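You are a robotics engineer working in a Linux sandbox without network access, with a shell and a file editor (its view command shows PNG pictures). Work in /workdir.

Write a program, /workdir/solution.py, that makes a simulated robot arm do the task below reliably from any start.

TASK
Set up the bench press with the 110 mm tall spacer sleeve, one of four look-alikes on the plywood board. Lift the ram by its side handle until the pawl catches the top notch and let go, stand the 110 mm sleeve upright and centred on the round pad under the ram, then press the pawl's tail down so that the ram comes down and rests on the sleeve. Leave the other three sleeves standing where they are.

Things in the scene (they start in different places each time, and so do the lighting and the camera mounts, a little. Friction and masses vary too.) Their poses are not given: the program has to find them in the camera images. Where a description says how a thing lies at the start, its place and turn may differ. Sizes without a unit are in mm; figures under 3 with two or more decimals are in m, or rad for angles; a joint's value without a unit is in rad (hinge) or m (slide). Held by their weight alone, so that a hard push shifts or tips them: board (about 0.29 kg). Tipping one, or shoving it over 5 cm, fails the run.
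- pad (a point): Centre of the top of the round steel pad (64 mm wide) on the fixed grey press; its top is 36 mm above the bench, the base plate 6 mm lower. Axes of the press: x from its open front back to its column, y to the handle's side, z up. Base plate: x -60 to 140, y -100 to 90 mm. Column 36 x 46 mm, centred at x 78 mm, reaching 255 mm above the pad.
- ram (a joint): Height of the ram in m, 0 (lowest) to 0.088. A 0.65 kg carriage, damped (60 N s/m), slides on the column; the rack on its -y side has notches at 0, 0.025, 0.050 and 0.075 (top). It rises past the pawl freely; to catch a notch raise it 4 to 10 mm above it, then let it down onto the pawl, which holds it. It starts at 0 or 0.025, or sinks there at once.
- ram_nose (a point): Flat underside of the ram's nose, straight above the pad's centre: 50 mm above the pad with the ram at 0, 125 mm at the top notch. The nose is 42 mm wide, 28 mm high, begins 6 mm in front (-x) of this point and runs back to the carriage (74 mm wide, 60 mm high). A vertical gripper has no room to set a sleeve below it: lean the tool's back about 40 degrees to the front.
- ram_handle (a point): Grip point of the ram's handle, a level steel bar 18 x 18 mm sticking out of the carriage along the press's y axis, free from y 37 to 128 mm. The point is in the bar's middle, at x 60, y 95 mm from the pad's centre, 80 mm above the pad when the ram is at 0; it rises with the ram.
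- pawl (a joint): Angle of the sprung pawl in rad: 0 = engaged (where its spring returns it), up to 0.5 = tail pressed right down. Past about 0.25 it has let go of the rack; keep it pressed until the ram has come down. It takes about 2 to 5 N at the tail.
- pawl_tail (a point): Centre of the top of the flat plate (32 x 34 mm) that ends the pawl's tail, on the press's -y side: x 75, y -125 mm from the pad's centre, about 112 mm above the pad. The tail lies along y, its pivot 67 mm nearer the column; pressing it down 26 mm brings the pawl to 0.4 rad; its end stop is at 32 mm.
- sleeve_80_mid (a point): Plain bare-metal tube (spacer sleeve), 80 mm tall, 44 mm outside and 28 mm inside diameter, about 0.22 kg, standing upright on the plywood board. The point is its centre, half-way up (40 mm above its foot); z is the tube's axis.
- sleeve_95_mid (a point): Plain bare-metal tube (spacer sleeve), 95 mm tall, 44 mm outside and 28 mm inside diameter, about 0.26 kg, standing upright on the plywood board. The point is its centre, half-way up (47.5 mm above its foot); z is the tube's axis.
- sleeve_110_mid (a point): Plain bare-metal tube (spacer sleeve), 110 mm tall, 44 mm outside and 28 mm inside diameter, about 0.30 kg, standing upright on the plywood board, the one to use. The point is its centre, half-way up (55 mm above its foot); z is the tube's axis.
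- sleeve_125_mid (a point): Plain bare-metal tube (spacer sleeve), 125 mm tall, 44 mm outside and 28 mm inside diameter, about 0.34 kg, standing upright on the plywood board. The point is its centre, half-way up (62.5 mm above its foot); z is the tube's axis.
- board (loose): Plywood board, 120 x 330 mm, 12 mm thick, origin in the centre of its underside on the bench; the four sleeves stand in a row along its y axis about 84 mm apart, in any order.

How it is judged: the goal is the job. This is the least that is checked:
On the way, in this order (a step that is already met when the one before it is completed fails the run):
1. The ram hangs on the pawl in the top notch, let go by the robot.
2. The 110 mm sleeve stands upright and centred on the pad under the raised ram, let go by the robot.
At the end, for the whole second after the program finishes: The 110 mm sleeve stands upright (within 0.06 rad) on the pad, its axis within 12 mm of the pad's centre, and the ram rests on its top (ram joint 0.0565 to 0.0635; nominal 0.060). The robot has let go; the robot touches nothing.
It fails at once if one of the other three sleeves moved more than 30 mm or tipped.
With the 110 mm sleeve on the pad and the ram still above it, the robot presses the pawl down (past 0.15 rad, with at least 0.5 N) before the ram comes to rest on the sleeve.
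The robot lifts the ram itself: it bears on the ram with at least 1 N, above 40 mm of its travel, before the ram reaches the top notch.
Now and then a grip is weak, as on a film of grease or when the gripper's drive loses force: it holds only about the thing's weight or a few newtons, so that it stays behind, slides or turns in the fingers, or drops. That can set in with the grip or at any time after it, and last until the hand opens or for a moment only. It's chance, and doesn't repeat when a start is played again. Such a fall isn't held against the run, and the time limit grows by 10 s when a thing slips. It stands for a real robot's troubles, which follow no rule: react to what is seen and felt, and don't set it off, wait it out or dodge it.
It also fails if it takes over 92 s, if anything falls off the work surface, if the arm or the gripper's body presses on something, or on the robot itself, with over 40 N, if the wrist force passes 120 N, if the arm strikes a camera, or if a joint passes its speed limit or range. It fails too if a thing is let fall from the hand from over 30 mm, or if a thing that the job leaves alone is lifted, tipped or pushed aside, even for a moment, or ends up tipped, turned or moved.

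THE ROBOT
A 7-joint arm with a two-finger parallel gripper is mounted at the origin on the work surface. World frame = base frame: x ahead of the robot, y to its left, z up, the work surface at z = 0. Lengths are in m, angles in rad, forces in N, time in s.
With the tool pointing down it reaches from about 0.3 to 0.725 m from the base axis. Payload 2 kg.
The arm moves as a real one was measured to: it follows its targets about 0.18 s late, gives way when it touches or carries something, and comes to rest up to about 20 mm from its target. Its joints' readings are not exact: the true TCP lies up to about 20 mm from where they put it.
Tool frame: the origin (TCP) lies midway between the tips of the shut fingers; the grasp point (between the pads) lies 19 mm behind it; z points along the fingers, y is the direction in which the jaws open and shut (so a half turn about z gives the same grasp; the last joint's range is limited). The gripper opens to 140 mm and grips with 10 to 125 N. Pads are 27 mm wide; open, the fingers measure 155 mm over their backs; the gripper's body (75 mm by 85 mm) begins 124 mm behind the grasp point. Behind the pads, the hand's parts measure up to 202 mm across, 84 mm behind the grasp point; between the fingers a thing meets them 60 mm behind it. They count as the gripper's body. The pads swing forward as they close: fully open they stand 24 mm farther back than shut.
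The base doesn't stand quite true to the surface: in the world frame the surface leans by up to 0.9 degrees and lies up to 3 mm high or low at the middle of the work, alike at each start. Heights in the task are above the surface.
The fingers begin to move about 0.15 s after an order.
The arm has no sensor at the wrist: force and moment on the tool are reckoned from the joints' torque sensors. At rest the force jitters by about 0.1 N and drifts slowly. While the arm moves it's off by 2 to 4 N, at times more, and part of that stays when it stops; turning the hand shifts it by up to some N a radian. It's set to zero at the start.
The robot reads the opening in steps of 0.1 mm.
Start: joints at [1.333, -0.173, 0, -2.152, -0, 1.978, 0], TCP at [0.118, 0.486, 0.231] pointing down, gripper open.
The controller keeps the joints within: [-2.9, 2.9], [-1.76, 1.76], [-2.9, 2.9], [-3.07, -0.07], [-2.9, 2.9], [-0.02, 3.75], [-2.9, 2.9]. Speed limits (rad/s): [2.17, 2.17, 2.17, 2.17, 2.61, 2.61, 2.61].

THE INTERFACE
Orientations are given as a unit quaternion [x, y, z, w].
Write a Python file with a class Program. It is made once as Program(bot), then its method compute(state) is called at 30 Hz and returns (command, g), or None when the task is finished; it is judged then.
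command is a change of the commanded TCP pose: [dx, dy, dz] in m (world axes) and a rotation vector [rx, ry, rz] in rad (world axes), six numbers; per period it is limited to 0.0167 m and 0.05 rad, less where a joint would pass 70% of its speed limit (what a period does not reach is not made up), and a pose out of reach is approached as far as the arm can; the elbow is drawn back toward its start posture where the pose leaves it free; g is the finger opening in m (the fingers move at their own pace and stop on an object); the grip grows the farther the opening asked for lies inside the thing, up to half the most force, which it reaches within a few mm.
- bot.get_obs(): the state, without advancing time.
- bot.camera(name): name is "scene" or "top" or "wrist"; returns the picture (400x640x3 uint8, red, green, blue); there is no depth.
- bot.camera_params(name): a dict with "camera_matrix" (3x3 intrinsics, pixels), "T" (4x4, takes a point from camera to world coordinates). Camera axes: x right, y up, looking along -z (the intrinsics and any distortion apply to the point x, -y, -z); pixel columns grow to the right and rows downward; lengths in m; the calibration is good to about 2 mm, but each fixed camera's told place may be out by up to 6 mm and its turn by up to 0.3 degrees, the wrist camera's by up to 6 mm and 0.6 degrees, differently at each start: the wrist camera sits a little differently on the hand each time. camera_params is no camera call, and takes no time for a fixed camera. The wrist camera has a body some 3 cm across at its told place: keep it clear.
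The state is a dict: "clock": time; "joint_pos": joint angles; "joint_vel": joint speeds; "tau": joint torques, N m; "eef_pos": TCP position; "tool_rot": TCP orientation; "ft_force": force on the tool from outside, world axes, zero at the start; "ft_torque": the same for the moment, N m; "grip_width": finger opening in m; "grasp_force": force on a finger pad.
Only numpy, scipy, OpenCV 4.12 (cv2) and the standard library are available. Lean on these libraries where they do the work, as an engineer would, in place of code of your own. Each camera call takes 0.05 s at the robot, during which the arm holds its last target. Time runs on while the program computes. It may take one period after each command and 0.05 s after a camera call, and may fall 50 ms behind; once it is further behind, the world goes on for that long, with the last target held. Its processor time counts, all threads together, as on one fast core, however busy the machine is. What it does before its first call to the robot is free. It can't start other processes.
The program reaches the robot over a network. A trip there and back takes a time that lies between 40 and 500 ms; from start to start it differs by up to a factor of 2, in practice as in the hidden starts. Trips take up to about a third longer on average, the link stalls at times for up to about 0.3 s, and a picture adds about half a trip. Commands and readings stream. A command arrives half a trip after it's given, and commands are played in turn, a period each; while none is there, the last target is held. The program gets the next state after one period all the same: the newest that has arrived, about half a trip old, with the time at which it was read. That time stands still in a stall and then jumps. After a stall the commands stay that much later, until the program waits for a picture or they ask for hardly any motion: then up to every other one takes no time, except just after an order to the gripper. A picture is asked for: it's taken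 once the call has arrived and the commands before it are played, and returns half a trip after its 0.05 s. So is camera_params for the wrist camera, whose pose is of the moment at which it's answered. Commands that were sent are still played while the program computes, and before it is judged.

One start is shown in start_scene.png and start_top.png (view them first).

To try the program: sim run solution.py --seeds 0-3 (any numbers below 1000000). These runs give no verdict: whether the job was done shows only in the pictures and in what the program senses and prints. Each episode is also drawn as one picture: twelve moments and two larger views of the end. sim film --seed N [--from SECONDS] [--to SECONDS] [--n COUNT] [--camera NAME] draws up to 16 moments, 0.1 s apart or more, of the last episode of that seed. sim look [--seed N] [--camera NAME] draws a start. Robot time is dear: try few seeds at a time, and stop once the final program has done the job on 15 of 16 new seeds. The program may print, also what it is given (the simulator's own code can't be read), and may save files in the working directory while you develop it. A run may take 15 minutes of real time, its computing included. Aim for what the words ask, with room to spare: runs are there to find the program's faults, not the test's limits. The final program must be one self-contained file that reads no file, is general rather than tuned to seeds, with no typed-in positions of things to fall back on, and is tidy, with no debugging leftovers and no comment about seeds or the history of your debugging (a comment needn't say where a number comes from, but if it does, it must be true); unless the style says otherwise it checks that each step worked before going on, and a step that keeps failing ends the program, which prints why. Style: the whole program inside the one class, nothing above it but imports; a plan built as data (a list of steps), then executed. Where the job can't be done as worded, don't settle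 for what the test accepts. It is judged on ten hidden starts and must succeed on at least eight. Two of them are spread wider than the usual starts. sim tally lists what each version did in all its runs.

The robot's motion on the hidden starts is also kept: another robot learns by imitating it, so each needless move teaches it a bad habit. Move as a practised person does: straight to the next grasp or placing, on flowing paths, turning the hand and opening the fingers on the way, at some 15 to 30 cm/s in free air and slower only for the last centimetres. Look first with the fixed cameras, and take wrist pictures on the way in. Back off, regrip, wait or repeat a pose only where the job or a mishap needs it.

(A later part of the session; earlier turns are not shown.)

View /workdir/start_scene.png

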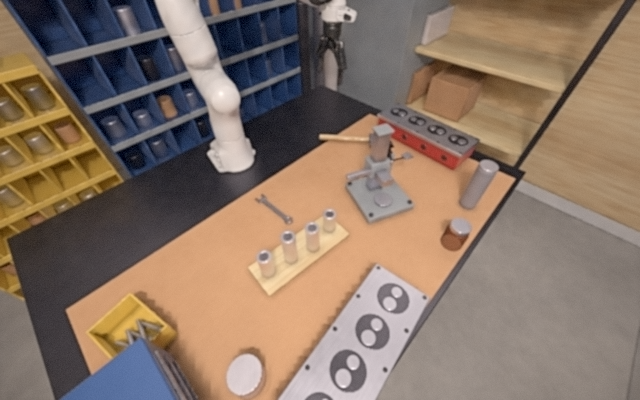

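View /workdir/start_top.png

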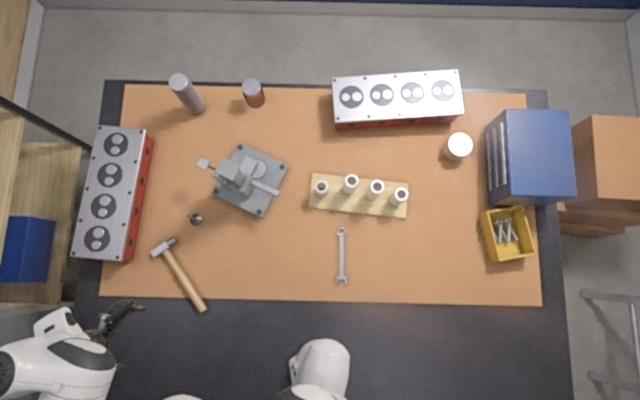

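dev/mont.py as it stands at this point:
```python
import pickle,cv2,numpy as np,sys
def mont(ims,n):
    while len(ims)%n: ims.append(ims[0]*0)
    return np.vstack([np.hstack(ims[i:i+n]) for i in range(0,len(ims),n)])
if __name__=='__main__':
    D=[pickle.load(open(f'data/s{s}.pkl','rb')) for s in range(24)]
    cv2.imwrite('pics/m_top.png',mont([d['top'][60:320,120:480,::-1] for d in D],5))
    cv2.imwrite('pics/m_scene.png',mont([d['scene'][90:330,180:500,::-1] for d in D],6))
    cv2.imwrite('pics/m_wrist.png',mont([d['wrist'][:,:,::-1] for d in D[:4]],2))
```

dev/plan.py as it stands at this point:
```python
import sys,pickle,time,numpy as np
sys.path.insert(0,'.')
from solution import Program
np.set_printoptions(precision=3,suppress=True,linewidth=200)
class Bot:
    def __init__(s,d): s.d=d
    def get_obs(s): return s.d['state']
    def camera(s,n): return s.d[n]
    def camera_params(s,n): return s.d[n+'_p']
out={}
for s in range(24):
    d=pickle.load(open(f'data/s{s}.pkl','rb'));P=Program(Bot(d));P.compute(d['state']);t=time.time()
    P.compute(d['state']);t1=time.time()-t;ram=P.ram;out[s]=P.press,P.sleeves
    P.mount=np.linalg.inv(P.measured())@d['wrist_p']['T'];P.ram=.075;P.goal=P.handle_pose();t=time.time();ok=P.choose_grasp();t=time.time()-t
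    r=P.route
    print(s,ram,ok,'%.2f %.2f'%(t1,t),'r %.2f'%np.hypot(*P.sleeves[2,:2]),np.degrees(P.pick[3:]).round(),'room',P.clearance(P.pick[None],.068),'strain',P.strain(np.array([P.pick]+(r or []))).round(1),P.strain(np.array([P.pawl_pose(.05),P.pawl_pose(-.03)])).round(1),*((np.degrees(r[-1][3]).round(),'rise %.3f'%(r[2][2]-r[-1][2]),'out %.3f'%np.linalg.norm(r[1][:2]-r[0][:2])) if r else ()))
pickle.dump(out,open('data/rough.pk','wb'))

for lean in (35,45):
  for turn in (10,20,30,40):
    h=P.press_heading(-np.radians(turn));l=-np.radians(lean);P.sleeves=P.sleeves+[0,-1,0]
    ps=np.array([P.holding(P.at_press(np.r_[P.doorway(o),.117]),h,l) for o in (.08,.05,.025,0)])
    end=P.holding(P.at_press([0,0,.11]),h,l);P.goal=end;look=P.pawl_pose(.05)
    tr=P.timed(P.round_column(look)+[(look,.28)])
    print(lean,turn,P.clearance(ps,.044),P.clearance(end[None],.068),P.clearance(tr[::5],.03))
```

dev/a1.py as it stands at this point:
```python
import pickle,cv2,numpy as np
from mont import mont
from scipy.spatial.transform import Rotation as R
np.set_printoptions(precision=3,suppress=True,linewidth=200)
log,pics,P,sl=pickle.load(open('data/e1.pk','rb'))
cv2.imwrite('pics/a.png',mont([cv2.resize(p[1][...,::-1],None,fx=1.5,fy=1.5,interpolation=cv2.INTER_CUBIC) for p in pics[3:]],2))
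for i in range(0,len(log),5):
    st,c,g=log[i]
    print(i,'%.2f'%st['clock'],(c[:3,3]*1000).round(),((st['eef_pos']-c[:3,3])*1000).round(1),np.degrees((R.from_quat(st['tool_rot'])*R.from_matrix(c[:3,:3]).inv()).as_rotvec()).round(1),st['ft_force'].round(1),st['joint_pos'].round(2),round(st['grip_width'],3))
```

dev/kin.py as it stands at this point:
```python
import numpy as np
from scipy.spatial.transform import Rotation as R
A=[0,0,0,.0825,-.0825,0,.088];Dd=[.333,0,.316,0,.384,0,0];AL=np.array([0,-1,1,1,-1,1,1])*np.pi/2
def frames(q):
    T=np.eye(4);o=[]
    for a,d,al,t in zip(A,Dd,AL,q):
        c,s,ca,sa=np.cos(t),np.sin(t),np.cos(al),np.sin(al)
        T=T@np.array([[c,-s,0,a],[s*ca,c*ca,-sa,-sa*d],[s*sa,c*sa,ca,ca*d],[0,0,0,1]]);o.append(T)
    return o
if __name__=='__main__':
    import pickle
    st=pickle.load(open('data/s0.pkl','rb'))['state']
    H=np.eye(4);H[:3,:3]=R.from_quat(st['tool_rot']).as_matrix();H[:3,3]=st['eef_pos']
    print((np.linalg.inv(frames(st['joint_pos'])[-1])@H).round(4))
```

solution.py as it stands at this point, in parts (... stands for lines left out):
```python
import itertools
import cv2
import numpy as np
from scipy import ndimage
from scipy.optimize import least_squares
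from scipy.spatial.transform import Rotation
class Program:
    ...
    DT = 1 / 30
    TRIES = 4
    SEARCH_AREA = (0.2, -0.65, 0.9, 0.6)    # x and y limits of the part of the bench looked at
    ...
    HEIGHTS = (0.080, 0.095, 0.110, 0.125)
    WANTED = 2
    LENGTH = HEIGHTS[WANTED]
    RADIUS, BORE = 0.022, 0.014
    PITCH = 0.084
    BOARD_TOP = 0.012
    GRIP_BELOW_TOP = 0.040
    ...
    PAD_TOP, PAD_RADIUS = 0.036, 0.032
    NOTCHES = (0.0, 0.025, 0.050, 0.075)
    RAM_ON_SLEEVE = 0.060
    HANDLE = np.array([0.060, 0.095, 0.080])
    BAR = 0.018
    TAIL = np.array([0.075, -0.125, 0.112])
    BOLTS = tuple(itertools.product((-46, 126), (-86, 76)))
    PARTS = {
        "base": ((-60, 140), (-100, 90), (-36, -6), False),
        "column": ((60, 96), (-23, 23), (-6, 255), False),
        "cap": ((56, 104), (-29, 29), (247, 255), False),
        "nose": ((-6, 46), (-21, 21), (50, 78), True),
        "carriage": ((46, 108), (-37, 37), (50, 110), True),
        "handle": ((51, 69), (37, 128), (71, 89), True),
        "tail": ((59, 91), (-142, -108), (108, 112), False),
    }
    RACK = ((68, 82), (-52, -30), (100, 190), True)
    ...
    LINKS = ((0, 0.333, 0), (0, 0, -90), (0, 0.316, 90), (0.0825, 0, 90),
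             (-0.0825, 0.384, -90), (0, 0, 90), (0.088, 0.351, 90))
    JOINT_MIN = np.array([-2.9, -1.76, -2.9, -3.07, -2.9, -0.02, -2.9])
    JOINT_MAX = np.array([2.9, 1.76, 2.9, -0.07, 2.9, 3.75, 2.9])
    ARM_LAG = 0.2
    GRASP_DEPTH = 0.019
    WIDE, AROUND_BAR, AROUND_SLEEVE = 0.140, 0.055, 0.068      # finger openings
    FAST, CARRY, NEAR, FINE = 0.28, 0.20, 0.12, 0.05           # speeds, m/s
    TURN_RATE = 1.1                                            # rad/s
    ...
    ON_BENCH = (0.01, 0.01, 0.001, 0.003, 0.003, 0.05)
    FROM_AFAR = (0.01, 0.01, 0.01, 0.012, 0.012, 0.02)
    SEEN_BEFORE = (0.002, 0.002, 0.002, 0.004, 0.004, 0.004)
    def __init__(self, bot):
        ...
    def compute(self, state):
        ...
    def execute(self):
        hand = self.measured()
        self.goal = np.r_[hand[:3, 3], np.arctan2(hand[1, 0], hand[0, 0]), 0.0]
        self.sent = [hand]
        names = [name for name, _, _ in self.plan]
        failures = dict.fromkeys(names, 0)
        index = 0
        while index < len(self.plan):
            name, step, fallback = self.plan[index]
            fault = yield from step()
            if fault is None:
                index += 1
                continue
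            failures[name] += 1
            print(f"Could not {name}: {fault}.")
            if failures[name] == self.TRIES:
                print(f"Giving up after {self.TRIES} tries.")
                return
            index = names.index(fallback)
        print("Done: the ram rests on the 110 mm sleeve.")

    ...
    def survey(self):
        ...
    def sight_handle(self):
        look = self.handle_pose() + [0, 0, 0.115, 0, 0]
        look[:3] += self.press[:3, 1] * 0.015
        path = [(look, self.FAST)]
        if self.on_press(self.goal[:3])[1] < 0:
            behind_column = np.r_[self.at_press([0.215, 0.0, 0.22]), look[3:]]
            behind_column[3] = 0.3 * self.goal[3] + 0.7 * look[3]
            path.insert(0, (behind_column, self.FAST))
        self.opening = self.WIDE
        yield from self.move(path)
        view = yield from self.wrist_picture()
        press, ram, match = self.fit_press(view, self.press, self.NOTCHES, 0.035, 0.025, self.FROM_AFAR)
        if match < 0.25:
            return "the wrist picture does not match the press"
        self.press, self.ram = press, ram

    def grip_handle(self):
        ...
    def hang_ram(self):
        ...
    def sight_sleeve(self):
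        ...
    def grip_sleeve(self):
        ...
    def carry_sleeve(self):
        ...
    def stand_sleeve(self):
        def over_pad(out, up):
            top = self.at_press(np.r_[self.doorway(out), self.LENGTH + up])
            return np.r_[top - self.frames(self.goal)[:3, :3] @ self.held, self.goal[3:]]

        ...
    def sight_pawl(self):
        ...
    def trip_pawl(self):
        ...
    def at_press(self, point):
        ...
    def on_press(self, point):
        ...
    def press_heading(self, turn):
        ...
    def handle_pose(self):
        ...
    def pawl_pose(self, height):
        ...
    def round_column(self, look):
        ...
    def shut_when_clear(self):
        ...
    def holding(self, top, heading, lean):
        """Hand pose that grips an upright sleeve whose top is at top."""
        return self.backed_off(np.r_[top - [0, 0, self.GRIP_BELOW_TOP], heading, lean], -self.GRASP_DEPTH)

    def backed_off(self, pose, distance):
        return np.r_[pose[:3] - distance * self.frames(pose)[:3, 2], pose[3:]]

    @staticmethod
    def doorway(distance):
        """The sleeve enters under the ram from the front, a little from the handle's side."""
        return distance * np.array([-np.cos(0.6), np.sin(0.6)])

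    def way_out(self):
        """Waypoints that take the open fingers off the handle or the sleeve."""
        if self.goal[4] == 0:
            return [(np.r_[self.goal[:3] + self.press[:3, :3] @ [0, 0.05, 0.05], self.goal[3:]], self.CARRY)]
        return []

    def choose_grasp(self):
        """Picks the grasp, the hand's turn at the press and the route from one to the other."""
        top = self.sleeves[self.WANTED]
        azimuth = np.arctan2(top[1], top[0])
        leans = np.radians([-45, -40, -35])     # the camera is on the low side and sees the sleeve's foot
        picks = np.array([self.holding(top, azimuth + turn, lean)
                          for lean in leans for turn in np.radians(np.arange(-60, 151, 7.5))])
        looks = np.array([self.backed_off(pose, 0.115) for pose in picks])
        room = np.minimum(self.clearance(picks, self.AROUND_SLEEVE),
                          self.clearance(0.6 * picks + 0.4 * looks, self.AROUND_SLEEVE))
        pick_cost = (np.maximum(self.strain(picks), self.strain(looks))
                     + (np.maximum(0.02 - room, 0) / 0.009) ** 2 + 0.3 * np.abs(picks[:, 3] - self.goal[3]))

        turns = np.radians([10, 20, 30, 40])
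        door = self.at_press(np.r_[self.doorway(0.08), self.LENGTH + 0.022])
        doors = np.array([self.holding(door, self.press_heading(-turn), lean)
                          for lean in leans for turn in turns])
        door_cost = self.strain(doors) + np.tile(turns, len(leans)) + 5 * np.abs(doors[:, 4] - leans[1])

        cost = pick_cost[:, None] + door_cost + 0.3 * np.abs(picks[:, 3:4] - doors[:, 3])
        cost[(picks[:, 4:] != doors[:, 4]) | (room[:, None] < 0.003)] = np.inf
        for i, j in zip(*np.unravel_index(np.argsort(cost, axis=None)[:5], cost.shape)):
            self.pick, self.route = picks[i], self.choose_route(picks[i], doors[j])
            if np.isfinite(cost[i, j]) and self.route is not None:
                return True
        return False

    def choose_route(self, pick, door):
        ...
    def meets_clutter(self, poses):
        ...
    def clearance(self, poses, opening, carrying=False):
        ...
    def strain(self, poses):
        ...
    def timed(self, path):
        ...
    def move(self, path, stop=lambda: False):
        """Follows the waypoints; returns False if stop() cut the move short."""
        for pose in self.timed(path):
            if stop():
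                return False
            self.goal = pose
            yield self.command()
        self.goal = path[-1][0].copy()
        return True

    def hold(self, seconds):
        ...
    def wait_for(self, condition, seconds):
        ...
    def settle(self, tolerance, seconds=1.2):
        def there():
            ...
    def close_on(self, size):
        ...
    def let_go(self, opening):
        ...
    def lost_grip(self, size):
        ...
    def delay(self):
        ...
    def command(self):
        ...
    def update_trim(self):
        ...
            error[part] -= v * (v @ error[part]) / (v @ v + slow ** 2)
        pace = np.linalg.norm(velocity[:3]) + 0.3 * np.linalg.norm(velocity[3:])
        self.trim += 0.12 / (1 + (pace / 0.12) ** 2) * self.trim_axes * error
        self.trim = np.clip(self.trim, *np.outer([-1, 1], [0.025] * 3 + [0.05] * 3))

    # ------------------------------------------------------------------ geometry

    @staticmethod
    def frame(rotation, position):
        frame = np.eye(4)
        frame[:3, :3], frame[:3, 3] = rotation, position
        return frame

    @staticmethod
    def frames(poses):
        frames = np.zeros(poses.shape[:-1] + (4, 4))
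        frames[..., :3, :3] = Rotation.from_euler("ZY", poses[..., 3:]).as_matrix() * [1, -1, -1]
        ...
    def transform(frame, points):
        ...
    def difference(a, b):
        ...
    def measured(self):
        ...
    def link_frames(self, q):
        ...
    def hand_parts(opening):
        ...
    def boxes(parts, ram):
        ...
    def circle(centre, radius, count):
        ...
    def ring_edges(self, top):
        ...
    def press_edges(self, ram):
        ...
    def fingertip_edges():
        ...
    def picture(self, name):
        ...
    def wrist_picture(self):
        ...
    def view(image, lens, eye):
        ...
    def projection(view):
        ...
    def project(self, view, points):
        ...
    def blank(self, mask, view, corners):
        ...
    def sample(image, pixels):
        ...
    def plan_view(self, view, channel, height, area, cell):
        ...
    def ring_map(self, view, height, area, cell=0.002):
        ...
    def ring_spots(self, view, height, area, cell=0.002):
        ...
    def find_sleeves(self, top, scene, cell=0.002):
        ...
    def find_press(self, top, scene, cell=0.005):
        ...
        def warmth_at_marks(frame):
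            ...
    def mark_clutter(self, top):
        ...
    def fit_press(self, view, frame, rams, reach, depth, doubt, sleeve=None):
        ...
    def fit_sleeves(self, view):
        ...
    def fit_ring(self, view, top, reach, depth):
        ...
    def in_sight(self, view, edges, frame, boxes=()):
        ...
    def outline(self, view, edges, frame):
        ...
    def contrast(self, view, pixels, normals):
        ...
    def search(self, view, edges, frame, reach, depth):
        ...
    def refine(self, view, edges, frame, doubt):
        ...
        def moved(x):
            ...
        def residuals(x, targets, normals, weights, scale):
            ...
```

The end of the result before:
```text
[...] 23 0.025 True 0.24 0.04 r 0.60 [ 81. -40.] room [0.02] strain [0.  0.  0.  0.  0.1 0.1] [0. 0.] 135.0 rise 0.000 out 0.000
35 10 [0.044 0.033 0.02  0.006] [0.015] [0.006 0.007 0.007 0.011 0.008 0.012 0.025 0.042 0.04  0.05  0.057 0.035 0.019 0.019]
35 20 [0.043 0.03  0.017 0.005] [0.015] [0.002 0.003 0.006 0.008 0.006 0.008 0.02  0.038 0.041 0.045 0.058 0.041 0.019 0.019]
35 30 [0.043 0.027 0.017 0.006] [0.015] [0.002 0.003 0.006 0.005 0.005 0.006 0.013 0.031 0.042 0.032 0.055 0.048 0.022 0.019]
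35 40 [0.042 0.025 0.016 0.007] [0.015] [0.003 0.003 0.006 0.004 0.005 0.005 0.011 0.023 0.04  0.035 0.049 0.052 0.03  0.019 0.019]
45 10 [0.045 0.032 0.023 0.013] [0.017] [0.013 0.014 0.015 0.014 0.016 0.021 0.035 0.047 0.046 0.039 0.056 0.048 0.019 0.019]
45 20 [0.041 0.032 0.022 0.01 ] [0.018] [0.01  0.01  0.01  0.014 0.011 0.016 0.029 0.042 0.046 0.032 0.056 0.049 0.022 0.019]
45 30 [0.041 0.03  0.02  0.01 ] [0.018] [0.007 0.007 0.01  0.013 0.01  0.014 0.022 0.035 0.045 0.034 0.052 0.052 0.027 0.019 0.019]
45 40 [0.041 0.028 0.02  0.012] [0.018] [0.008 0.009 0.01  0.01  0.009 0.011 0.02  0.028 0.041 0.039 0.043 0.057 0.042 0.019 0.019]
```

```bash
cd /workdir; python3 - <<'E'
s=open('solution.py').read()
def rep(a,b):
    global s
    assert s.count(a)==1,a
    s=s.replace(a,b)
rep("""        turns = np.radians([10, 20, 30, 40])
        door = self.at_press(np.r_[self.doorway(0.08), self.LENGTH + 0.022])
        doors = np.array([self.holding(door, self.press_heading(-turn), lean)
                          for lean in leans for turn in turns])
""","""        turns = np.radians([20, 30, 40, 50])
        headings = [self.press_heading(-turn) for turn in turns]
        doors = np.array([self.holding(self.doorway(heading, 0.08, 0.022), heading, lean)
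                          for lean in leans for heading in headings])
""")
rep('''    @staticmethod
    def doorway(distance):
        """The sleeve enters under the ram from the front, a little from the handle's side."""
        return distance * np.array([-np.cos(0.6), np.sin(0.6)])
''','''    def doorway(self, heading, distance, height):
        """Top of the sleeve on its way in under the ram, its foot at height over the pad."""
        side = self.press_heading(0) - heading + 0.15
        return self.at_press([-distance * np.cos(side), distance * np.sin(side), self.LENGTH + height])
''')
rep("self.at_press(np.r_[self.doorway(out), self.LENGTH + up])","self.doorway(self.goal[3], out, up)")
rep("np.arange(-60, 151, 7.5)","np.arange(-80, 151, 7.5)")
open('solution.py','w').write(s)
s=open('dev/plan.py').read()
rep("P.at_press(np.r_[P.doorway(o),.117])","P.doorway(h,o,.007)")
rep("(10,20,30,40)","(20,40,50,60)")
open('dev/plan.py','w').write(s)
E
OMP_NUM_THREADS=1 python3 dev/plan.py | tail -n +10
cat > dev/dbg.py <<'E'

import pickle as _pk, time as _tm
_Base=Program
class Program(_Base):
    def __init__(s,bot):
        super().__init__(bot); s.log=[]; s.pics=[]; s.fits=[]; s.stepname=''
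        def wrap(n,f):
            def g():
                s.stepname=n; print('%.1f'%s.state['clock'],n); s.dump()
                return (yield from f())
            return g
        s.plan=[(n,wrap(n,f),*r) for n,f,*r in s.plan]
        np.set_printoptions(precision=1,suppress=True,linewidth=200)
    def dump(s,force=False):
        if force: _pk.dump(dict(log=s.log,pics=s.pics,fits=s.fits),open('/workdir/data/last.pk','wb'))
    def compute(s,st):
        try: r=super().compute(st)
        except Exception: s.dump(True); raise
        if r is None or (st['clock']>88 and len(s.log)%60==0): s.dump(True)
        if r is not None: s.log.append((s.stepname,st,s.goal.copy(),s.trim.copy(),r[1],s.press,s.delay()))
        return r
    def view(s,image,lens,eye):
        v=_Base.view(image,lens,eye); v['k']=len(s.pics); s.pics.append(dict(img=image.astype(np.uint8),state=s.state,step=s.stepname,lens=lens)); return v
    def refine(s,view,edges,frame,doubt,*a):
        f,m=super().refine(view,edges,frame,doubt,*a)
        s.pics[view['k']].update(eye=view['eye'])
        s.fits.append((view['k'],m,s.project(view,s.transform(f,edges[:,:3])),f)); return f,m
    def fit_press(s,view,frame,rams,*a,**k):
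        n=len(s.fits); f,r,m=super().fit_press(view,frame,rams,*a,**k)
        print('   press d',(f[:3,3]-frame[:3,3])*1000,'rot',np.degrees(s.difference(f,frame)[3:]),'ram',r,'m',[round(x[1],2) for x in s.fits[n:]])
        s.pics[view['k']].update(args=(frame,rams,a),press=f,ram=r)
        s.fits[n:]=[max(s.fits[n:],key=lambda x:x[1])]
        return f,r,m
    def fit_ring(s,view,top,*a):
        t,m=super().fit_ring(view,top,*a); print('   ring d',(t-top)*1000,'onpress',s.on_press(t)*1000,'m %.2f'%m); return t,m
E
cat > dev/go.sh <<'E'
#!/bin/bash
cd /workdir; cat solution.py dev/dbg.py > dev/run.py
for s in "$@"; do rm -f data/last.pk; sim run dev/run.py --seeds $s-$s | grep -v '^1 run' | tee data/r$s.txt; mv data/last.pk data/r$s.pk; done
E
chmod +x dev/go.sh
cat > dev/show.py <<'E'
import pickle,cv2,numpy as np,sys
from mont import mont
ims=[]
for a in sys.argv[1:]:
    s,*ks=a.split(':');d=pickle.load(open(f'data/r{s}.pk','rb'))
    for k,p in enumerate(d['pics']):
        if (ks and str(k) not in ks) or (not ks and k<2): continue
        im=cv2.resize(p['img'][...,::-1],None,fx=2,fy=2,interpolation=cv2.INTER_CUBIC)
        for n,(kk,m,uv,f) in enumerate([f for f in d['fits'] if f[0]==k]):
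            for u in uv: cv2.circle(im,tuple(((u+.5)*2-.5).round().astype(int)),1,[(0,255,0),(255,0,0),(0,0,255),(255,0,255)][n%4],-1)
        im=im[:700,300:1000].copy();cv2.putText(im,f"{s}:{k} {p['step']}",(5,20),0,.6,(255,255,255),2);ims.append(im)
cv2.imwrite('pics/a.png',mont(ims,3))
E
cat > dev/tr.py <<'E'
import pickle,numpy as np,sys
np.set_printoptions(precision=1,suppress=True,linewidth=220)
d=pickle.load(open(f'data/r{sys.argv[1]}.pk','rb'));a,b,n=map(float,sys.argv[2:5])
for name,st,g,tr,op,P,dl in d['log'][::int(n)]:
    if a<=st['clock']<=b:
        f=lambda p:(P[:3,:3].T@(p-P[:3,3]))*1000
        print(name[:9],'%.2f'%st['clock'],f(g[:3]),'e',f(st['eef_pos'])-f(g[:3]),'t',P[:3,:3].T@tr[:3]*1000,'F',st['ft_force'],'w %.1f %.0f'%(st['grip_width']*1000,st['grasp_force']))
E
```

```text
9 0.025 True 0.22 0.04 r 0.66 [ 56. -40.] room [0.027] strain [0. 0. 0. 0. 0. 0.] [0. 0.] 123.0 rise 0.000 out 0.080
10 0.0 True 0.24 0.04 r 0.50 [ 25. -35.] room [0.016] strain [0.  0.  0.  0.  0.2 0.2] [1.2 1.5] 125.0 rise 0.000 out 0.080
11 0.0 True 0.22 0.05 r 0.54 [ 80. -40.] room [0.022] strain [0. 0. 0. 0. 0. 0.] [0. 0.] 127.0 rise 0.000 out 0.080
12 0.025 True 0.24 0.04 r 0.55 [ 87. -40.] room [0.021] strain [0. 0. 0. 0. 0. 0.] [1. 0.] 121.0 rise 0.000 out 0.080
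13 0.0 True 0.22 0.04 r 0.55 [ 65. -40.] room [0.037] strain [0. 0. 0. 0. 0. 0.] [0. 0.] 114.0 rise 0.000 out 0.080
14 0.0 True 0.25 0.04 r 0.56 [113. -35.] room [0.01] strain [0. 0. 0. 0. 0. 0.] [0. 0.] 141.0 rise 0.000 out 0.000
15 0.0 True 0.24 0.05 r 0.67 [-67. -40.] room [0.025] strain [0. 0. 0. 0. 0. 0.] [0.1 0.2] 114.0 rise 0.055 out 0.000
16 0.025 True 0.23 0.04 r 0.53 [ 24. -40.] room [0.017] strain [0. 0. 0. 0. 0. 0.] [0.  0.1] 106.0 rise 0.000 out 0.000
17 0.0 True 0.23 0.04 r 0.50 [ 83. -40.] room [0.02] strain [0. 0. 0. 0. 0. 0.] [0.1 0. ] 117.0 rise 0.000 out 0.080
18 0.0 True 0.22 0.04 r 0.65 [-70. -40.] room [0.021] strain [0. 0. 0. 0. 0. 0.] [0. 0.] 130.0 rise 0.000 out 0.080
19 0.025 True 0.22 0.07 r 0.67 [ 67. -40.] room [0.02] strain [0.  0.  0.  0.  0.3 0.1] [0.8 1.1] 121.0 rise 0.105 out 0.000
20 0.025 True 0.24 0.05 r 0.63 [ 92. -40.] room [0.021] strain [0.  0.  0.6 0.8 0.  0. ] [0. 0.] 127.0 rise 0.000 out 0.080
21 0.025 True 0.22 0.04 r 0.66 [ 65. -40.] room [0.02] strain [0. 0. 0. 0. 0. 0.] [0. 0.] 129.0 rise 0.000 out 0.080
22 0.0 True 0.23 0.04 r 0.54 [ 75. -40.] room [0.046] strain [0. 0. 0. 0. 0. 0.] [1.6 0.1] 121.0 rise 0.000 out 0.080
23 0.025 True 0.24 0.04 r 0.60 [ 84. -40.] room [0.021] strain [0.  0.  0.  0.  0.1 0.1] [0. 0.] 135.0 rise 0.000 out 0.000
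35 20 [0.043 0.032 0.017 0.005] [0.015] [0.002 0.003 0.006 0.008 0.006 0.008 0.02  0.038 0.041 0.045 0.058 0.041 0.019 0.019]
35 40 [0.048 0.033 0.021 0.007] [0.015] [0.003 0.003 0.006 0.004 0.005 0.005 0.011 0.023 0.04  0.035 0.049 0.052 0.03  0.019 0.019]
35 50 [0.044 0.033 0.022 0.006] [0.015] [0.002 0.003 0.006 0.005 0.005 0.006 0.011 0.015 0.033 0.039 0.039 0.056 0.044 0.018 0.019]
35 60 [0.04  0.032 0.021 0.004] [0.009] [0.002 0.002 0.006 0.005 0.005 0.006 0.012 0.007 0.025 0.039 0.03  0.05  0.051 0.026 0.019 0.019]
45 20 [0.043 0.032 0.023 0.01 ] [0.018] [0.01  0.01  0.01  0.014 0.011 0.016 0.029 0.042 0.046 0.032 0.056 0.049 0.022 0.019]
45 40 [0.048 0.032 0.023 0.012] [0.018] [0.008 0.009 0.01  0.01  0.009 0.011 0.02  0.028 0.041 0.039 0.043 0.057 0.042 0.019 0.019]
45 50 [0.045 0.034 0.023 0.012] [0.016] [0.009 0.01  0.01  0.012 0.009 0.013 0.019 0.019 0.034 0.041 0.033 0.055 0.049 0.023 0.019]
45 60 [0.041 0.032 0.023 0.011] [0.015] [0.009 0.01  0.01  0.013 0.01  0.014 0.022 0.015 0.026 0.039 0.034 0.046 0.053 0.032 0.019 0.019]
```

```bash
cd /workdir; dev/go.sh 0; python3 dev/show.py 0; python3 dev/tr.py 0 3 60 5
```

View /workdir/pics/a.png

```text
seed 0: stopped at 13.30 s: the force at the wrist passed 120 N (13.3 s, 0.92 s of it while the program computed)
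  peaks (forces smoothed over 0.04 s; joint_speed as a share of its limit): {'wrist_N': 120.49, 'joint_speed': 0.4}
  printed:
    0.0 survey the bench
       press d [ 1.5 -1.5 -1. ] rot [ 0.2  0.2 -1.4] ram 0.025 m [0.48, 0.51]
       press d [-3.   3.3  1.2] rot [0.2 0.1 0.6] ram 0.025 m [0.46, 0.51]
    0.6 sight the handle
       press d [ 17.5 -13.5   6.2] rot [-0.3 -0.8 -0.9] ram 0.025 m [0.4, 0.43, 0.37, 0.3]
    4.0 grip the handle
    Could not grip the handle: the fingers did not close on the bar.
    7.9 sight the handle
       press d [ 0.9 -1.7 -0.1] rot [-0.4 -1.1 -0.1] ram 0.025 m [0.41, 0.43, 0.36, 0.35]
    9.2 grip the handle
    12.9 hang the ram on the top notch
seed 0 drawn, picture: /workdir/pics/film_27_0.png
mv: cannot stat 'data/last.pk': No such file or directory
Traceback (most recent call last):
  File "/workdir/dev/show.py", line 5, in <module>
    s,*ks=a.split(':');d=pickle.load(open(f'data/r{s}.pk','rb'))
                                     ~~~~^^^^^^^^^^^^^^^^^^^^^^
FileNotFoundError: [Errno 2] No such file or directory: 'data/r0.pk'
Traceback (most recent call last):
  File "/workdir/dev/tr.py", line 3, in <module>
    d=pickle.load(open(f'data/r{sys.argv[1]}.pk','rb'));a,b,n=map(float,sys.argv[2:5])
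                  ~~~~^^^^^^^^^^^^^^^^^^^^^^^^^^^^^^^^
FileNotFoundError: [Errno 2] No such file or directory: 'data/r0.pk'
```

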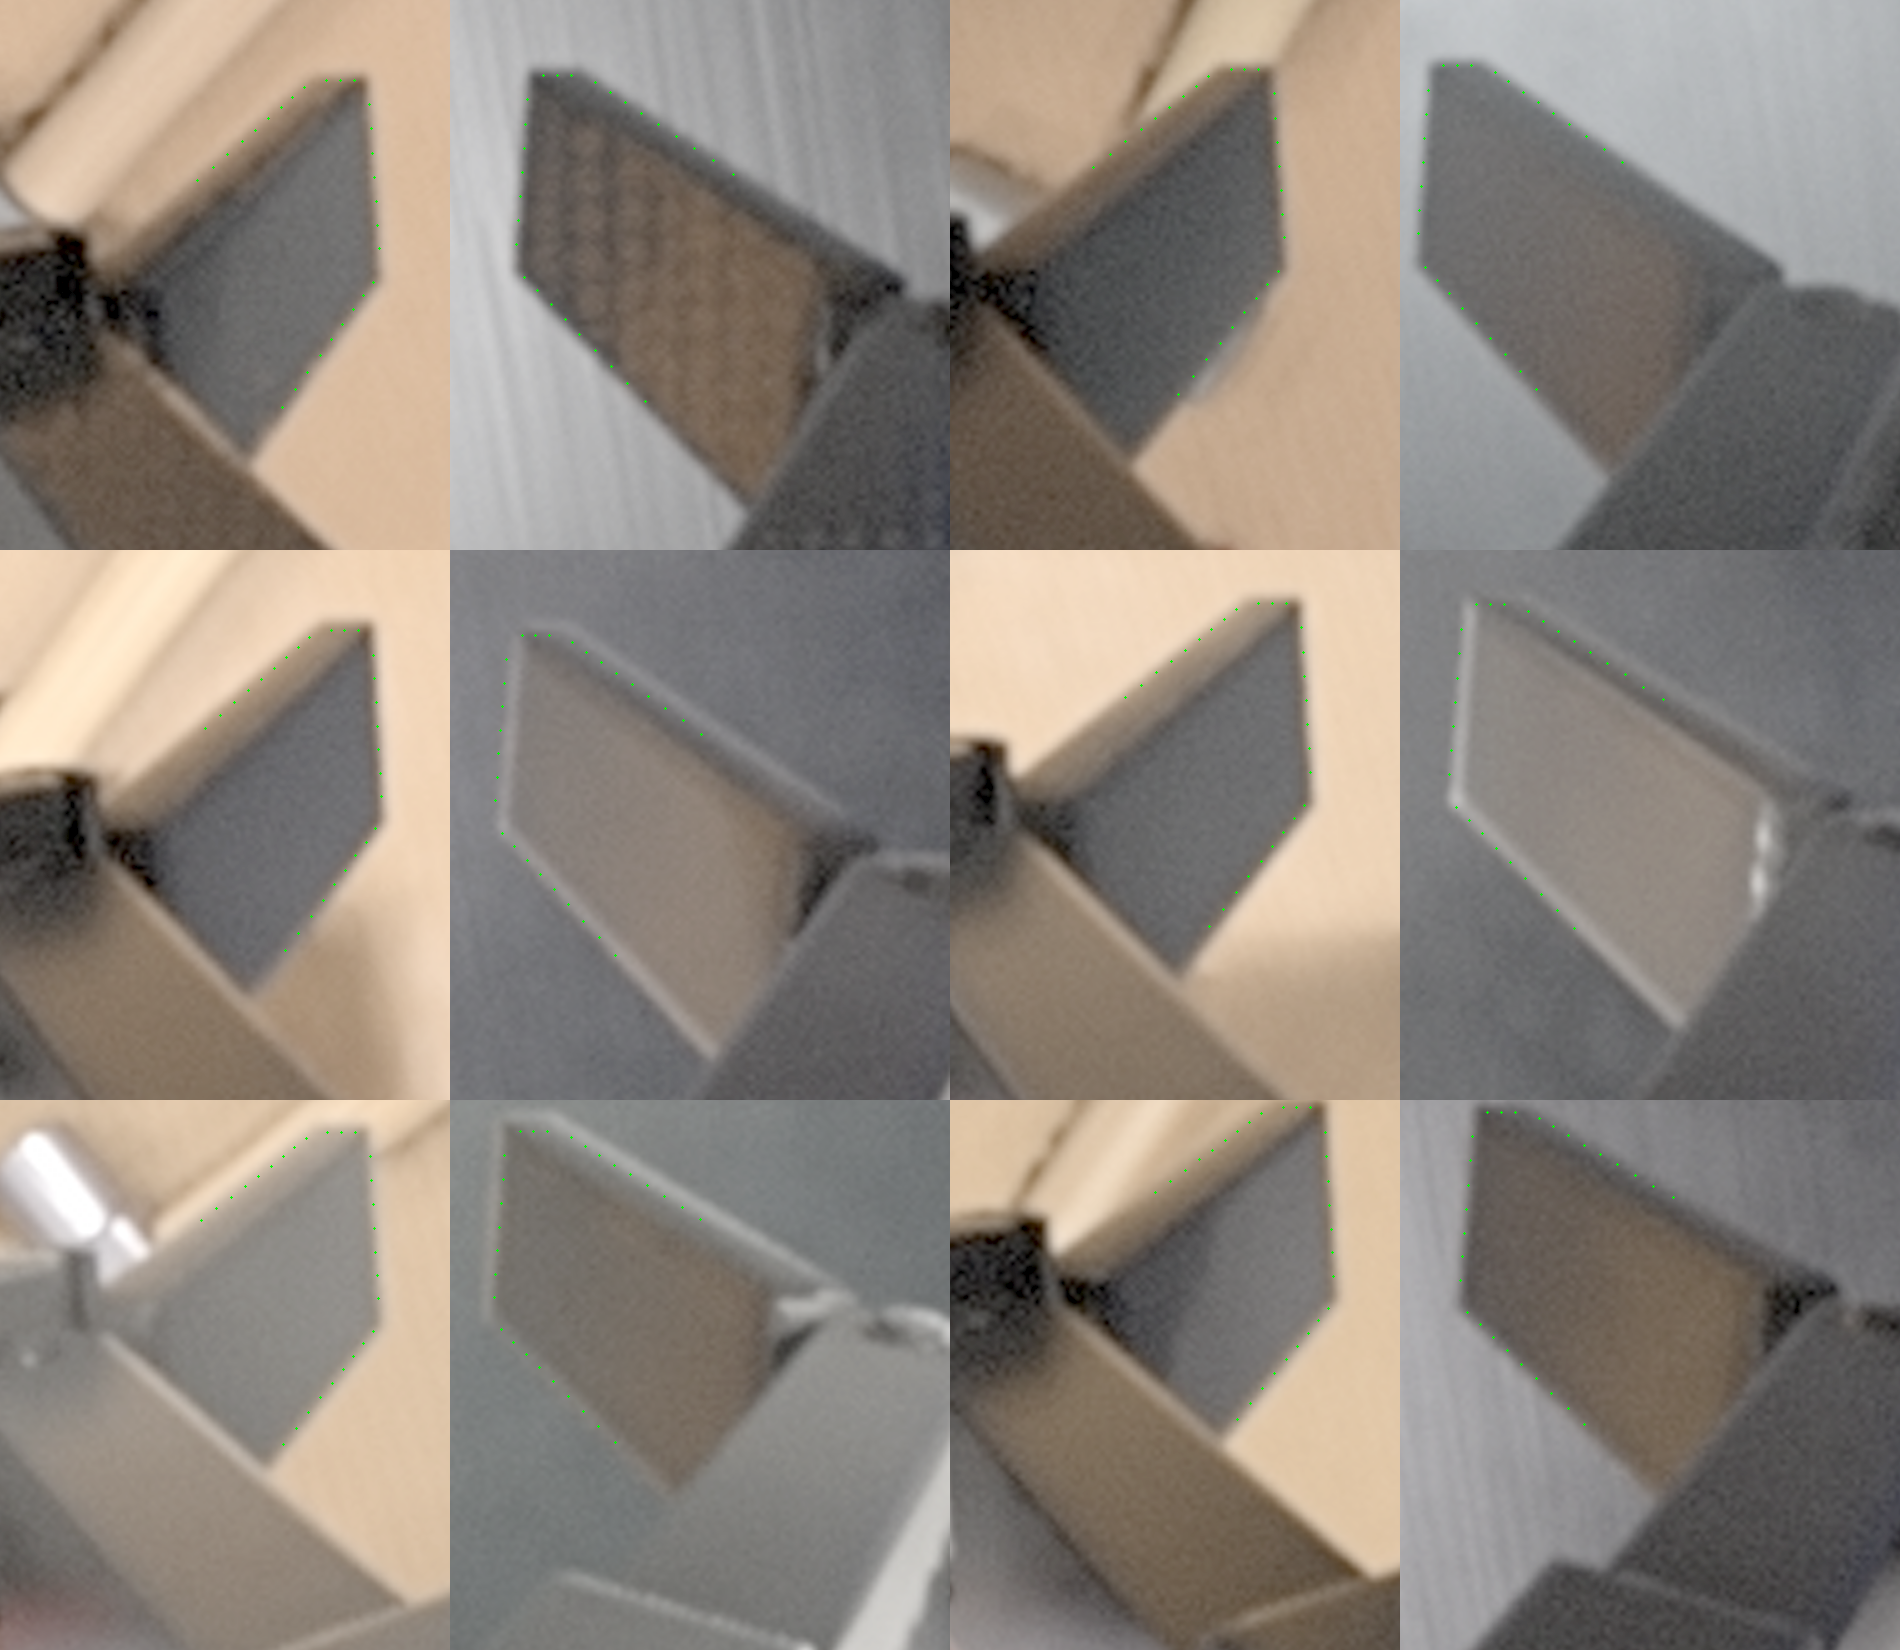

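```bash
cd /workdir; python3 - <<'E'
s=open('dev/dbg.py').read()
s=s.replace("""        if force: _pk.dump(dict(log=s.log,pics=s.pics,fits=s.fits),open('/workdir/data/last.pk','wb'))
""","""        if not hasattr(s,'f'): s.f=open('/workdir/data/last.pk','wb'); s.n=dict(log=0,pics=0,fits=0)
        _pk.dump({k:getattr(s,k)[n:] for k,n in s.n.items()},s.f); s.f.flush(); s.n={k:len(getattr(s,k)) for k in s.n}
""").replace("if r is None or (st['clock']>88 and len(s.log)%60==0): s.dump(True)","s.dump()")
open('dev/dbg.py','w').write(s)
open('dev/mont.py','a').write('''
def load(s):
    d=dict(log=[],pics=[],fits=[]);f=open(f'data/r{s}.pk','rb')
    while 1:
        try: x=pickle.load(f)
        except Exception: return d
        for k in d: d[k]+=x[k]
''')
for n in ('show','tr'):
    s=open(f'dev/{n}.py').read().replace("pickle.load(open(f'data/r{s}.pk','rb'))","load(s)").replace("pickle.load(open(f'data/r{sys.argv[1]}.pk','rb'))","load(sys.argv[1])")
    open(f'dev/{n}.py','w').write('from mont import load\n'+s)
E
sim film --seed 0 --from 5 --to 13.3 --n 12 --camera wrist
```

View /workdir/pics/film_27_0.png

```text
picture: /workdir/pics/part_0_0.png
```

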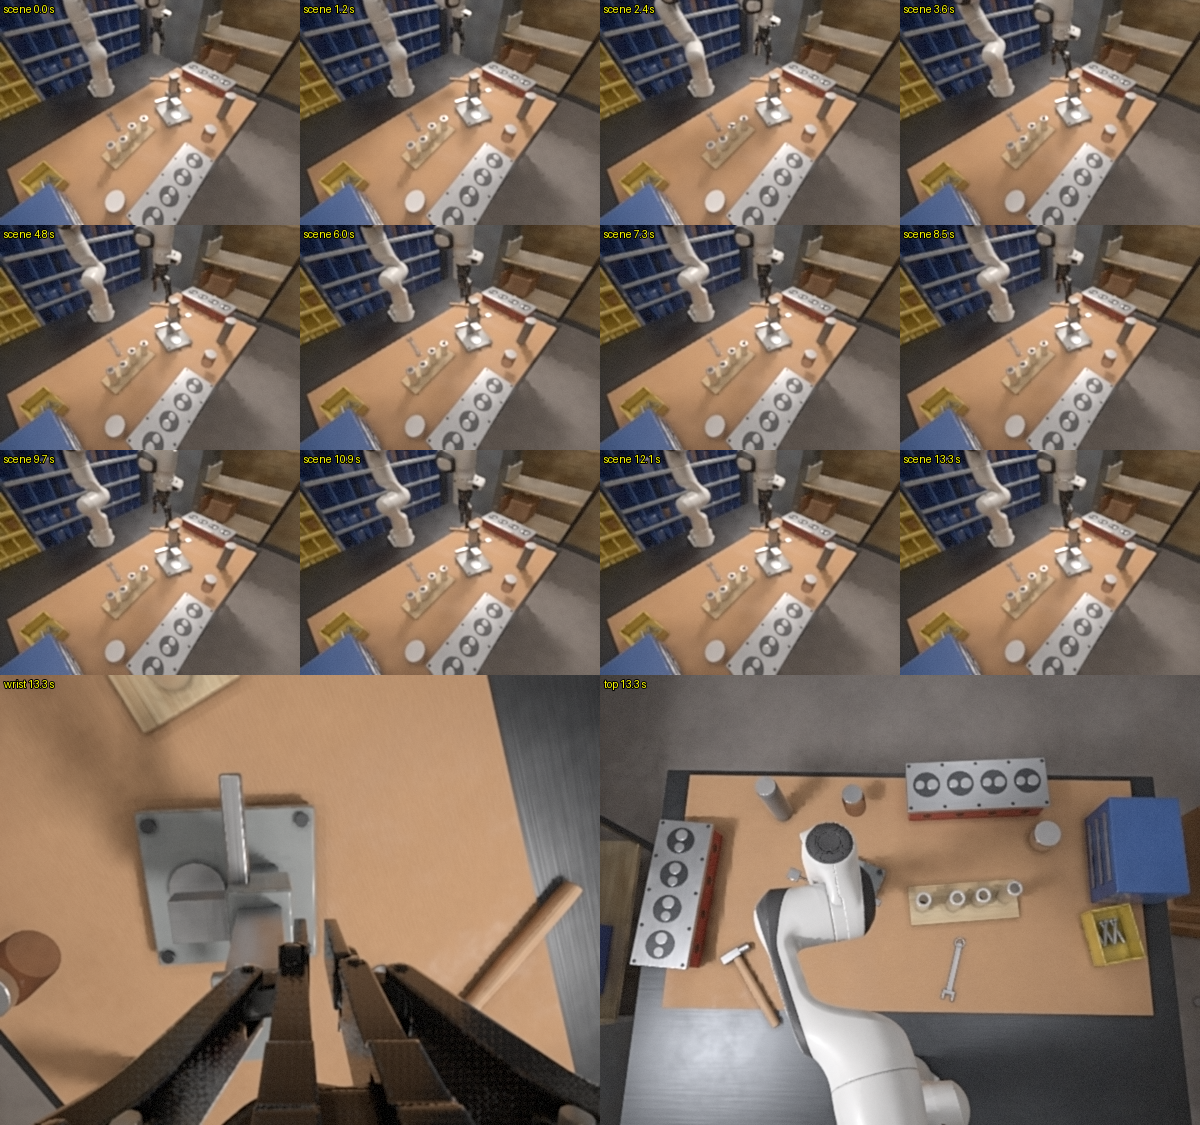

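View /workdir/pics/part_0_0.png

```bash
cd /workdir; cat > dev/t.py <<'E'
exec(open('dev/plan.py').read().split('out={}')[0])
d=pickle.load(open(f'data/s0.pkl','rb'));P=Program(Bot(d));p=d['state']['eef_pos'].copy()
for i in range(85):
    c,g=P.compute(d['state']);p+=c[:3]
    if i%5==1: print(i,c,P.on_press(p),P.on_press(P.goal[:3]),P.goal[3:],P.trim)
E
python3 dev/t.py
```

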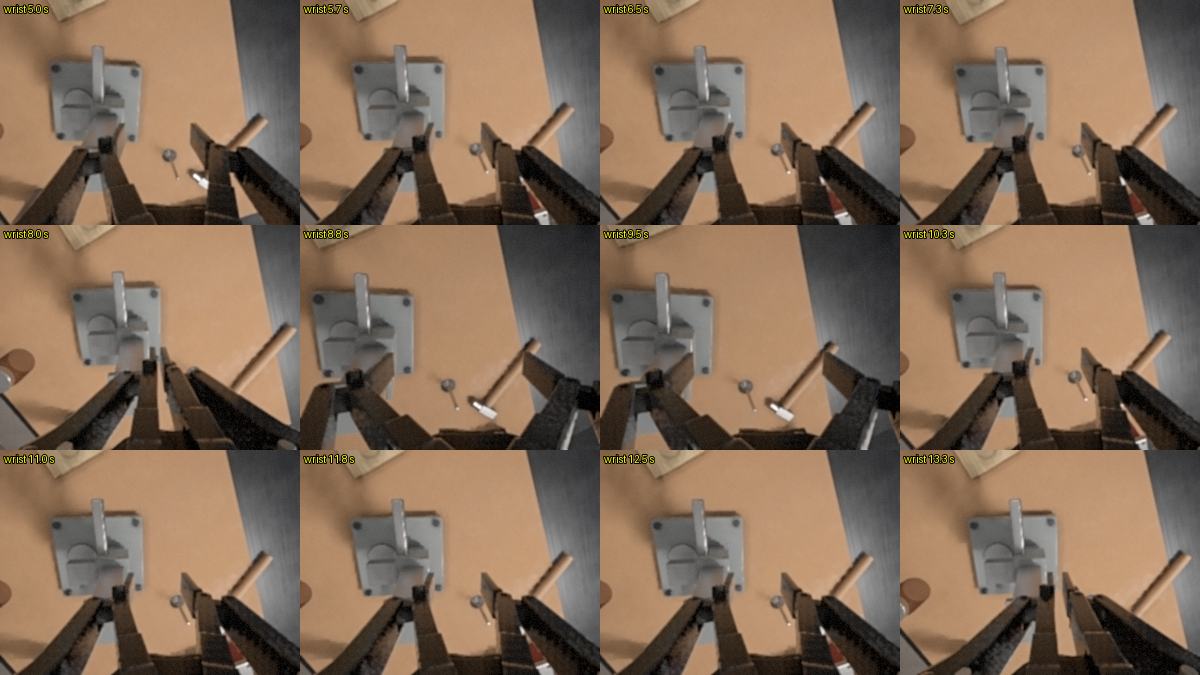

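```text
1 [0. 0. 0. 0. 0. 0.] [ 0.551 -0.119  0.191] [ 0.551 -0.119  0.191] [1.333 0.   ] [0. 0. 0. 0. 0. 0.]
6 [ 0.002 -0.002  0.     0.     0.    -0.001] [ 0.546 -0.117  0.192] [ 0.546 -0.117  0.192] [1.332 0.   ] [0. 0. 0. 0. 0. 0.]
11 [ 0.006 -0.006  0.001  0.     0.    -0.002] [ 0.516 -0.106  0.194] [ 0.516 -0.106  0.194] [1.323 0.   ] [0. 0. 0. 0. 0. 0.]
16 [ 0.007 -0.006  0.001  0.     0.    -0.002] [ 0.472 -0.091  0.198] [ 0.472 -0.091  0.198] [1.311 0.   ] [0. 0. 0. 0. 0. 0.]
21 [ 0.007 -0.006  0.001  0.     0.    -0.002] [ 0.428 -0.075  0.202] [ 0.428 -0.075  0.202] [1.299 0.   ] [0. 0. 0. 0. 0. 0.]
26 [ 0.007 -0.006  0.001  0.     0.    -0.002] [ 0.385 -0.06   0.206] [ 0.385 -0.06   0.206] [1.286 0.   ] [0. 0. 0. 0. 0. 0.]
31 [ 0.007 -0.006  0.001  0.     0.    -0.002] [ 0.341 -0.044  0.209] [ 0.341 -0.044  0.209] [1.274 0.   ] [0. 0. 0. 0. 0. 0.]
36 [ 0.007 -0.006  0.001  0.     0.    -0.002] [ 0.297 -0.029  0.213] [ 0.297 -0.029  0.213] [1.262 0.   ] [0. 0. 0. 0. 0. 0.]
41 [ 0.007 -0.006  0.001  0.     0.    -0.002] [ 0.253 -0.013  0.217] [ 0.253 -0.013  0.217] [1.249 0.   ] [0. 0. 0. 0. 0. 0.]
46 [ 0.006 -0.007 -0.     0.     0.    -0.002] [0.211 0.005 0.218] [0.211 0.005 0.218] [1.238 0.   ] [0. 0. 0. 0. 0. 0.]
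51 [ 0.005 -0.008 -0.001  0.     0.    -0.002] [0.172 0.03  0.212] [0.172 0.03  0.212] [1.228 0.   ] [0. 0. 0. 0. 0. 0.]
56 [ 0.005 -0.008 -0.001  0.     0.    -0.002] [0.135 0.057 0.205] [0.135 0.057 0.205] [1.218 0.   ] [0. 0. 0. 0. 0. 0.]
61 [ 0.005 -0.008 -0.001  0.     0.    -0.002] [0.097 0.084 0.199] [0.097 0.084 0.199] [1.208 0.   ] [0. 0. 0. 0. 0. 0.]
66 [ 0.003 -0.004 -0.001  0.     0.    -0.001] [0.068 0.105 0.193] [0.068 0.105 0.193] [1.2 0. ] [0. 0. 0. 0. 0. 0.]
71 [ 0. -0. -0.  0.  0. -0.] [0.061 0.11  0.192] [0.061 0.11  0.192] [1.198 0.   ] [0. 0. 0. 0. 0. 0.]
76 [0. 0. 0. 0. 0. 0.] [0.061 0.11  0.192] [0.061 0.11  0.192] [1.198 0.   ] [0. 0. 0. 0. 0. 0.]
Could not sight the handle: the wrist picture does not match the press.
81 [0. 0. 0. 0. 0. 0.] [0.061 0.11  0.192] [0.061 0.11  0.192] [1.198 0.   ] [0. 0. 0. 0. 0. 0.]
```

```bash
cd /workdir; python3 - <<'E'
s=open('solution.py').read()
def rep(a,b):
    global s
    assert s.count(a)==1,a
    s=s.replace(a,b)
rep("""            behind_column = np.r_[self.at_press([0.215, 0.0, 0.22]), look[3:]]
            behind_column[3] = 0.3 * self.goal[3] + 0.7 * look[3]
            path.insert(0, (behind_column, self.FAST))
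""","""            behind_column = np.r_[self.at_press([0.22, 0.105, 0.215]), 0.2 * self.goal[3:] + 0.8 * look[3:]]
            path.insert(0, (behind_column, self.FAST))
""")
rep("""            if stop():
                return False
""","""            if np.linalg.norm(self.state["ft_force"]) > self.BUMP:
                raise RuntimeError("the hand ran into something")
            if stop():
                return False
""")
rep("""            fault = yield from step()
""","""            try:
                fault = yield from step()
            except RuntimeError as error:
                print(f"Stopping, could not {name}: {error}.")
                return
""")
rep("    TRIES = 4\n","    TRIES = 4\n    BUMP = 45.0                             # N at the wrist that no step should need\n")
open('solution.py','w').write(s)
E
cat > dev/t.py <<'E'
exec(open('dev/plan.py').read().split('out={}')[0])
for s in range(24):
    d=pickle.load(open(f'data/s{s}.pkl','rb'));P=Program(Bot(d));G=[]
    for i in range(80): P.compute(d['state']);G.append(P.goal) if P.mount is None else 0
    P.mount=np.linalg.inv(P.measured())@d['wrist_p']['T']
    a=P.clearance(np.array(G),.14).min();P.ram=0;b=P.clearance(P.handle_pose()[None],.055).min()
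    P.ram=.075;P.goal=P.handle_pose();P.choose_grasp();tr=P.timed(P.way_out()+[(P.backed_off(P.pick,.115),.28)])
    print(s,'%.3f %.3f'%(a,b),P.clearance(tr[::4],.068))
E
python3 dev/t.py | grep -v Could
```

```text
0 0.049 0.018 [0.025 0.025 0.025 0.025 0.022 0.033 0.061 0.084 0.075 0.07  0.071 0.052 0.045 0.044]
1 0.048 0.018 [0.025 0.025 0.025 0.025 0.021 0.031 0.062 0.059 0.051 0.044 0.037 0.043 0.067 0.061 0.059]
2 0.049 0.018 [0.025 0.025 0.025 0.025 0.022 0.034 0.06  0.09  0.09  0.075 0.056 0.048 0.045 0.044]
3 0.049 0.018 [0.025 0.025 0.025 0.025 0.023 0.032 0.066 0.099 0.09  0.084 0.079 0.073 0.067 0.075 0.071 0.077 0.059 0.054]
4 0.049 0.018 [0.025 0.025 0.025 0.025 0.02  0.027 0.054 0.063 0.053 0.046 0.039 0.045 0.063 0.064 0.06  0.059]
5 0.053 0.018 [0.025 0.025 0.025 0.025 0.022 0.032 0.065 0.099 0.117 0.095 0.08  0.058 0.037 0.032 0.041 0.054 0.063 0.06  0.059]
6 0.049 0.018 [0.025 0.025 0.025 0.025 0.021 0.03  0.061 0.064 0.058 0.052 0.046 0.052 0.078 0.072 0.082 0.097 0.107]
7 0.050 0.018 [0.025 0.025 0.025 0.025 0.023 0.035 0.067 0.061 0.053 0.048 0.061 0.076 0.082 0.093 0.107 0.109]
8 0.045 0.018 [0.025 0.025 0.025 0.025 0.021 0.031 0.062 0.075 0.068 0.062 0.064 0.078 0.072 0.065 0.059 0.068 0.084 0.094]
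9 0.049 0.018 [0.025 0.025 0.025 0.025 0.021 0.029 0.059 0.083 0.06  0.054 0.049 0.043 0.05  0.062 0.064 0.068 0.09  0.1  ]
10 0.048 0.018 [0.025 0.025 0.025 0.025 0.023 0.036 0.059 0.064 0.055 0.048 0.042 0.047 0.055 0.053 0.052]
11 0.034 0.018 [0.025 0.025 0.025 0.025 0.021 0.031 0.062 0.077 0.068 0.058 0.048 0.052 0.073 0.065 0.056 0.054]
12 0.045 0.018 [0.025 0.025 0.025 0.025 0.021 0.031 0.062 0.088 0.088 0.083 0.078 0.073 0.054 0.048 0.045 0.044]
13 0.049 0.018 [0.025 0.025 0.025 0.025 0.024 0.035 0.071 0.096 0.09  0.085 0.06  0.044 0.038 0.033 0.042 0.062 0.092 0.107 0.109]
14 0.045 0.018 [0.025 0.025 0.025 0.025 0.02  0.027 0.053 0.081 0.068 0.043 0.028 0.022 0.021]
15 0.049 0.018 [ 0.025  0.025  0.025  0.025  0.023  0.016  0.013  0.01   0.007  0.004  0.007  0.016  0.024  0.032  0.038  0.045  0.045  0.041  0.031  0.014  0.002 -0.004 -0.002]
16 0.050 0.018 [0.025 0.025 0.025 0.025 0.025 0.025 0.039 0.059 0.06  0.052 0.048 0.052 0.055]
17 0.049 0.018 [0.025 0.025 0.025 0.025 0.024 0.035 0.071 0.099 0.09  0.077 0.056 0.048 0.045]
18 0.053 0.018 [0.025 0.025 0.025 0.025 0.022 0.017 0.016 0.014 0.012 0.021 0.026 0.036 0.046 0.054 0.062 0.073 0.071 0.069 0.066 0.062 0.042 0.04 ]
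19 0.047 0.018 [0.025 0.025 0.025 0.025 0.02  0.026 0.052 0.063 0.084 0.073 0.062 0.053 0.047 0.045]
20 0.054 0.018 [0.025 0.025 0.025 0.025 0.02  0.026 0.051 0.045 0.039 0.044 0.052 0.05  0.045 0.044]
21 0.054 0.018 [0.025 0.025 0.025 0.025 0.019 0.02  0.039 0.059 0.078 0.105 0.078 0.06  0.057 0.054 0.049 0.045 0.044]
22 0.065 0.018 [0.025 0.025 0.025 0.025 0.024 0.035 0.072 0.1   0.089 0.06  0.043 0.04  0.036 0.044 0.058 0.054 0.066 0.091 0.113 0.117]
23 0.046 0.018 [0.024 0.024 0.024 0.025 0.019 0.017 0.034 0.051 0.073 0.063 0.053 0.046 0.044]
```

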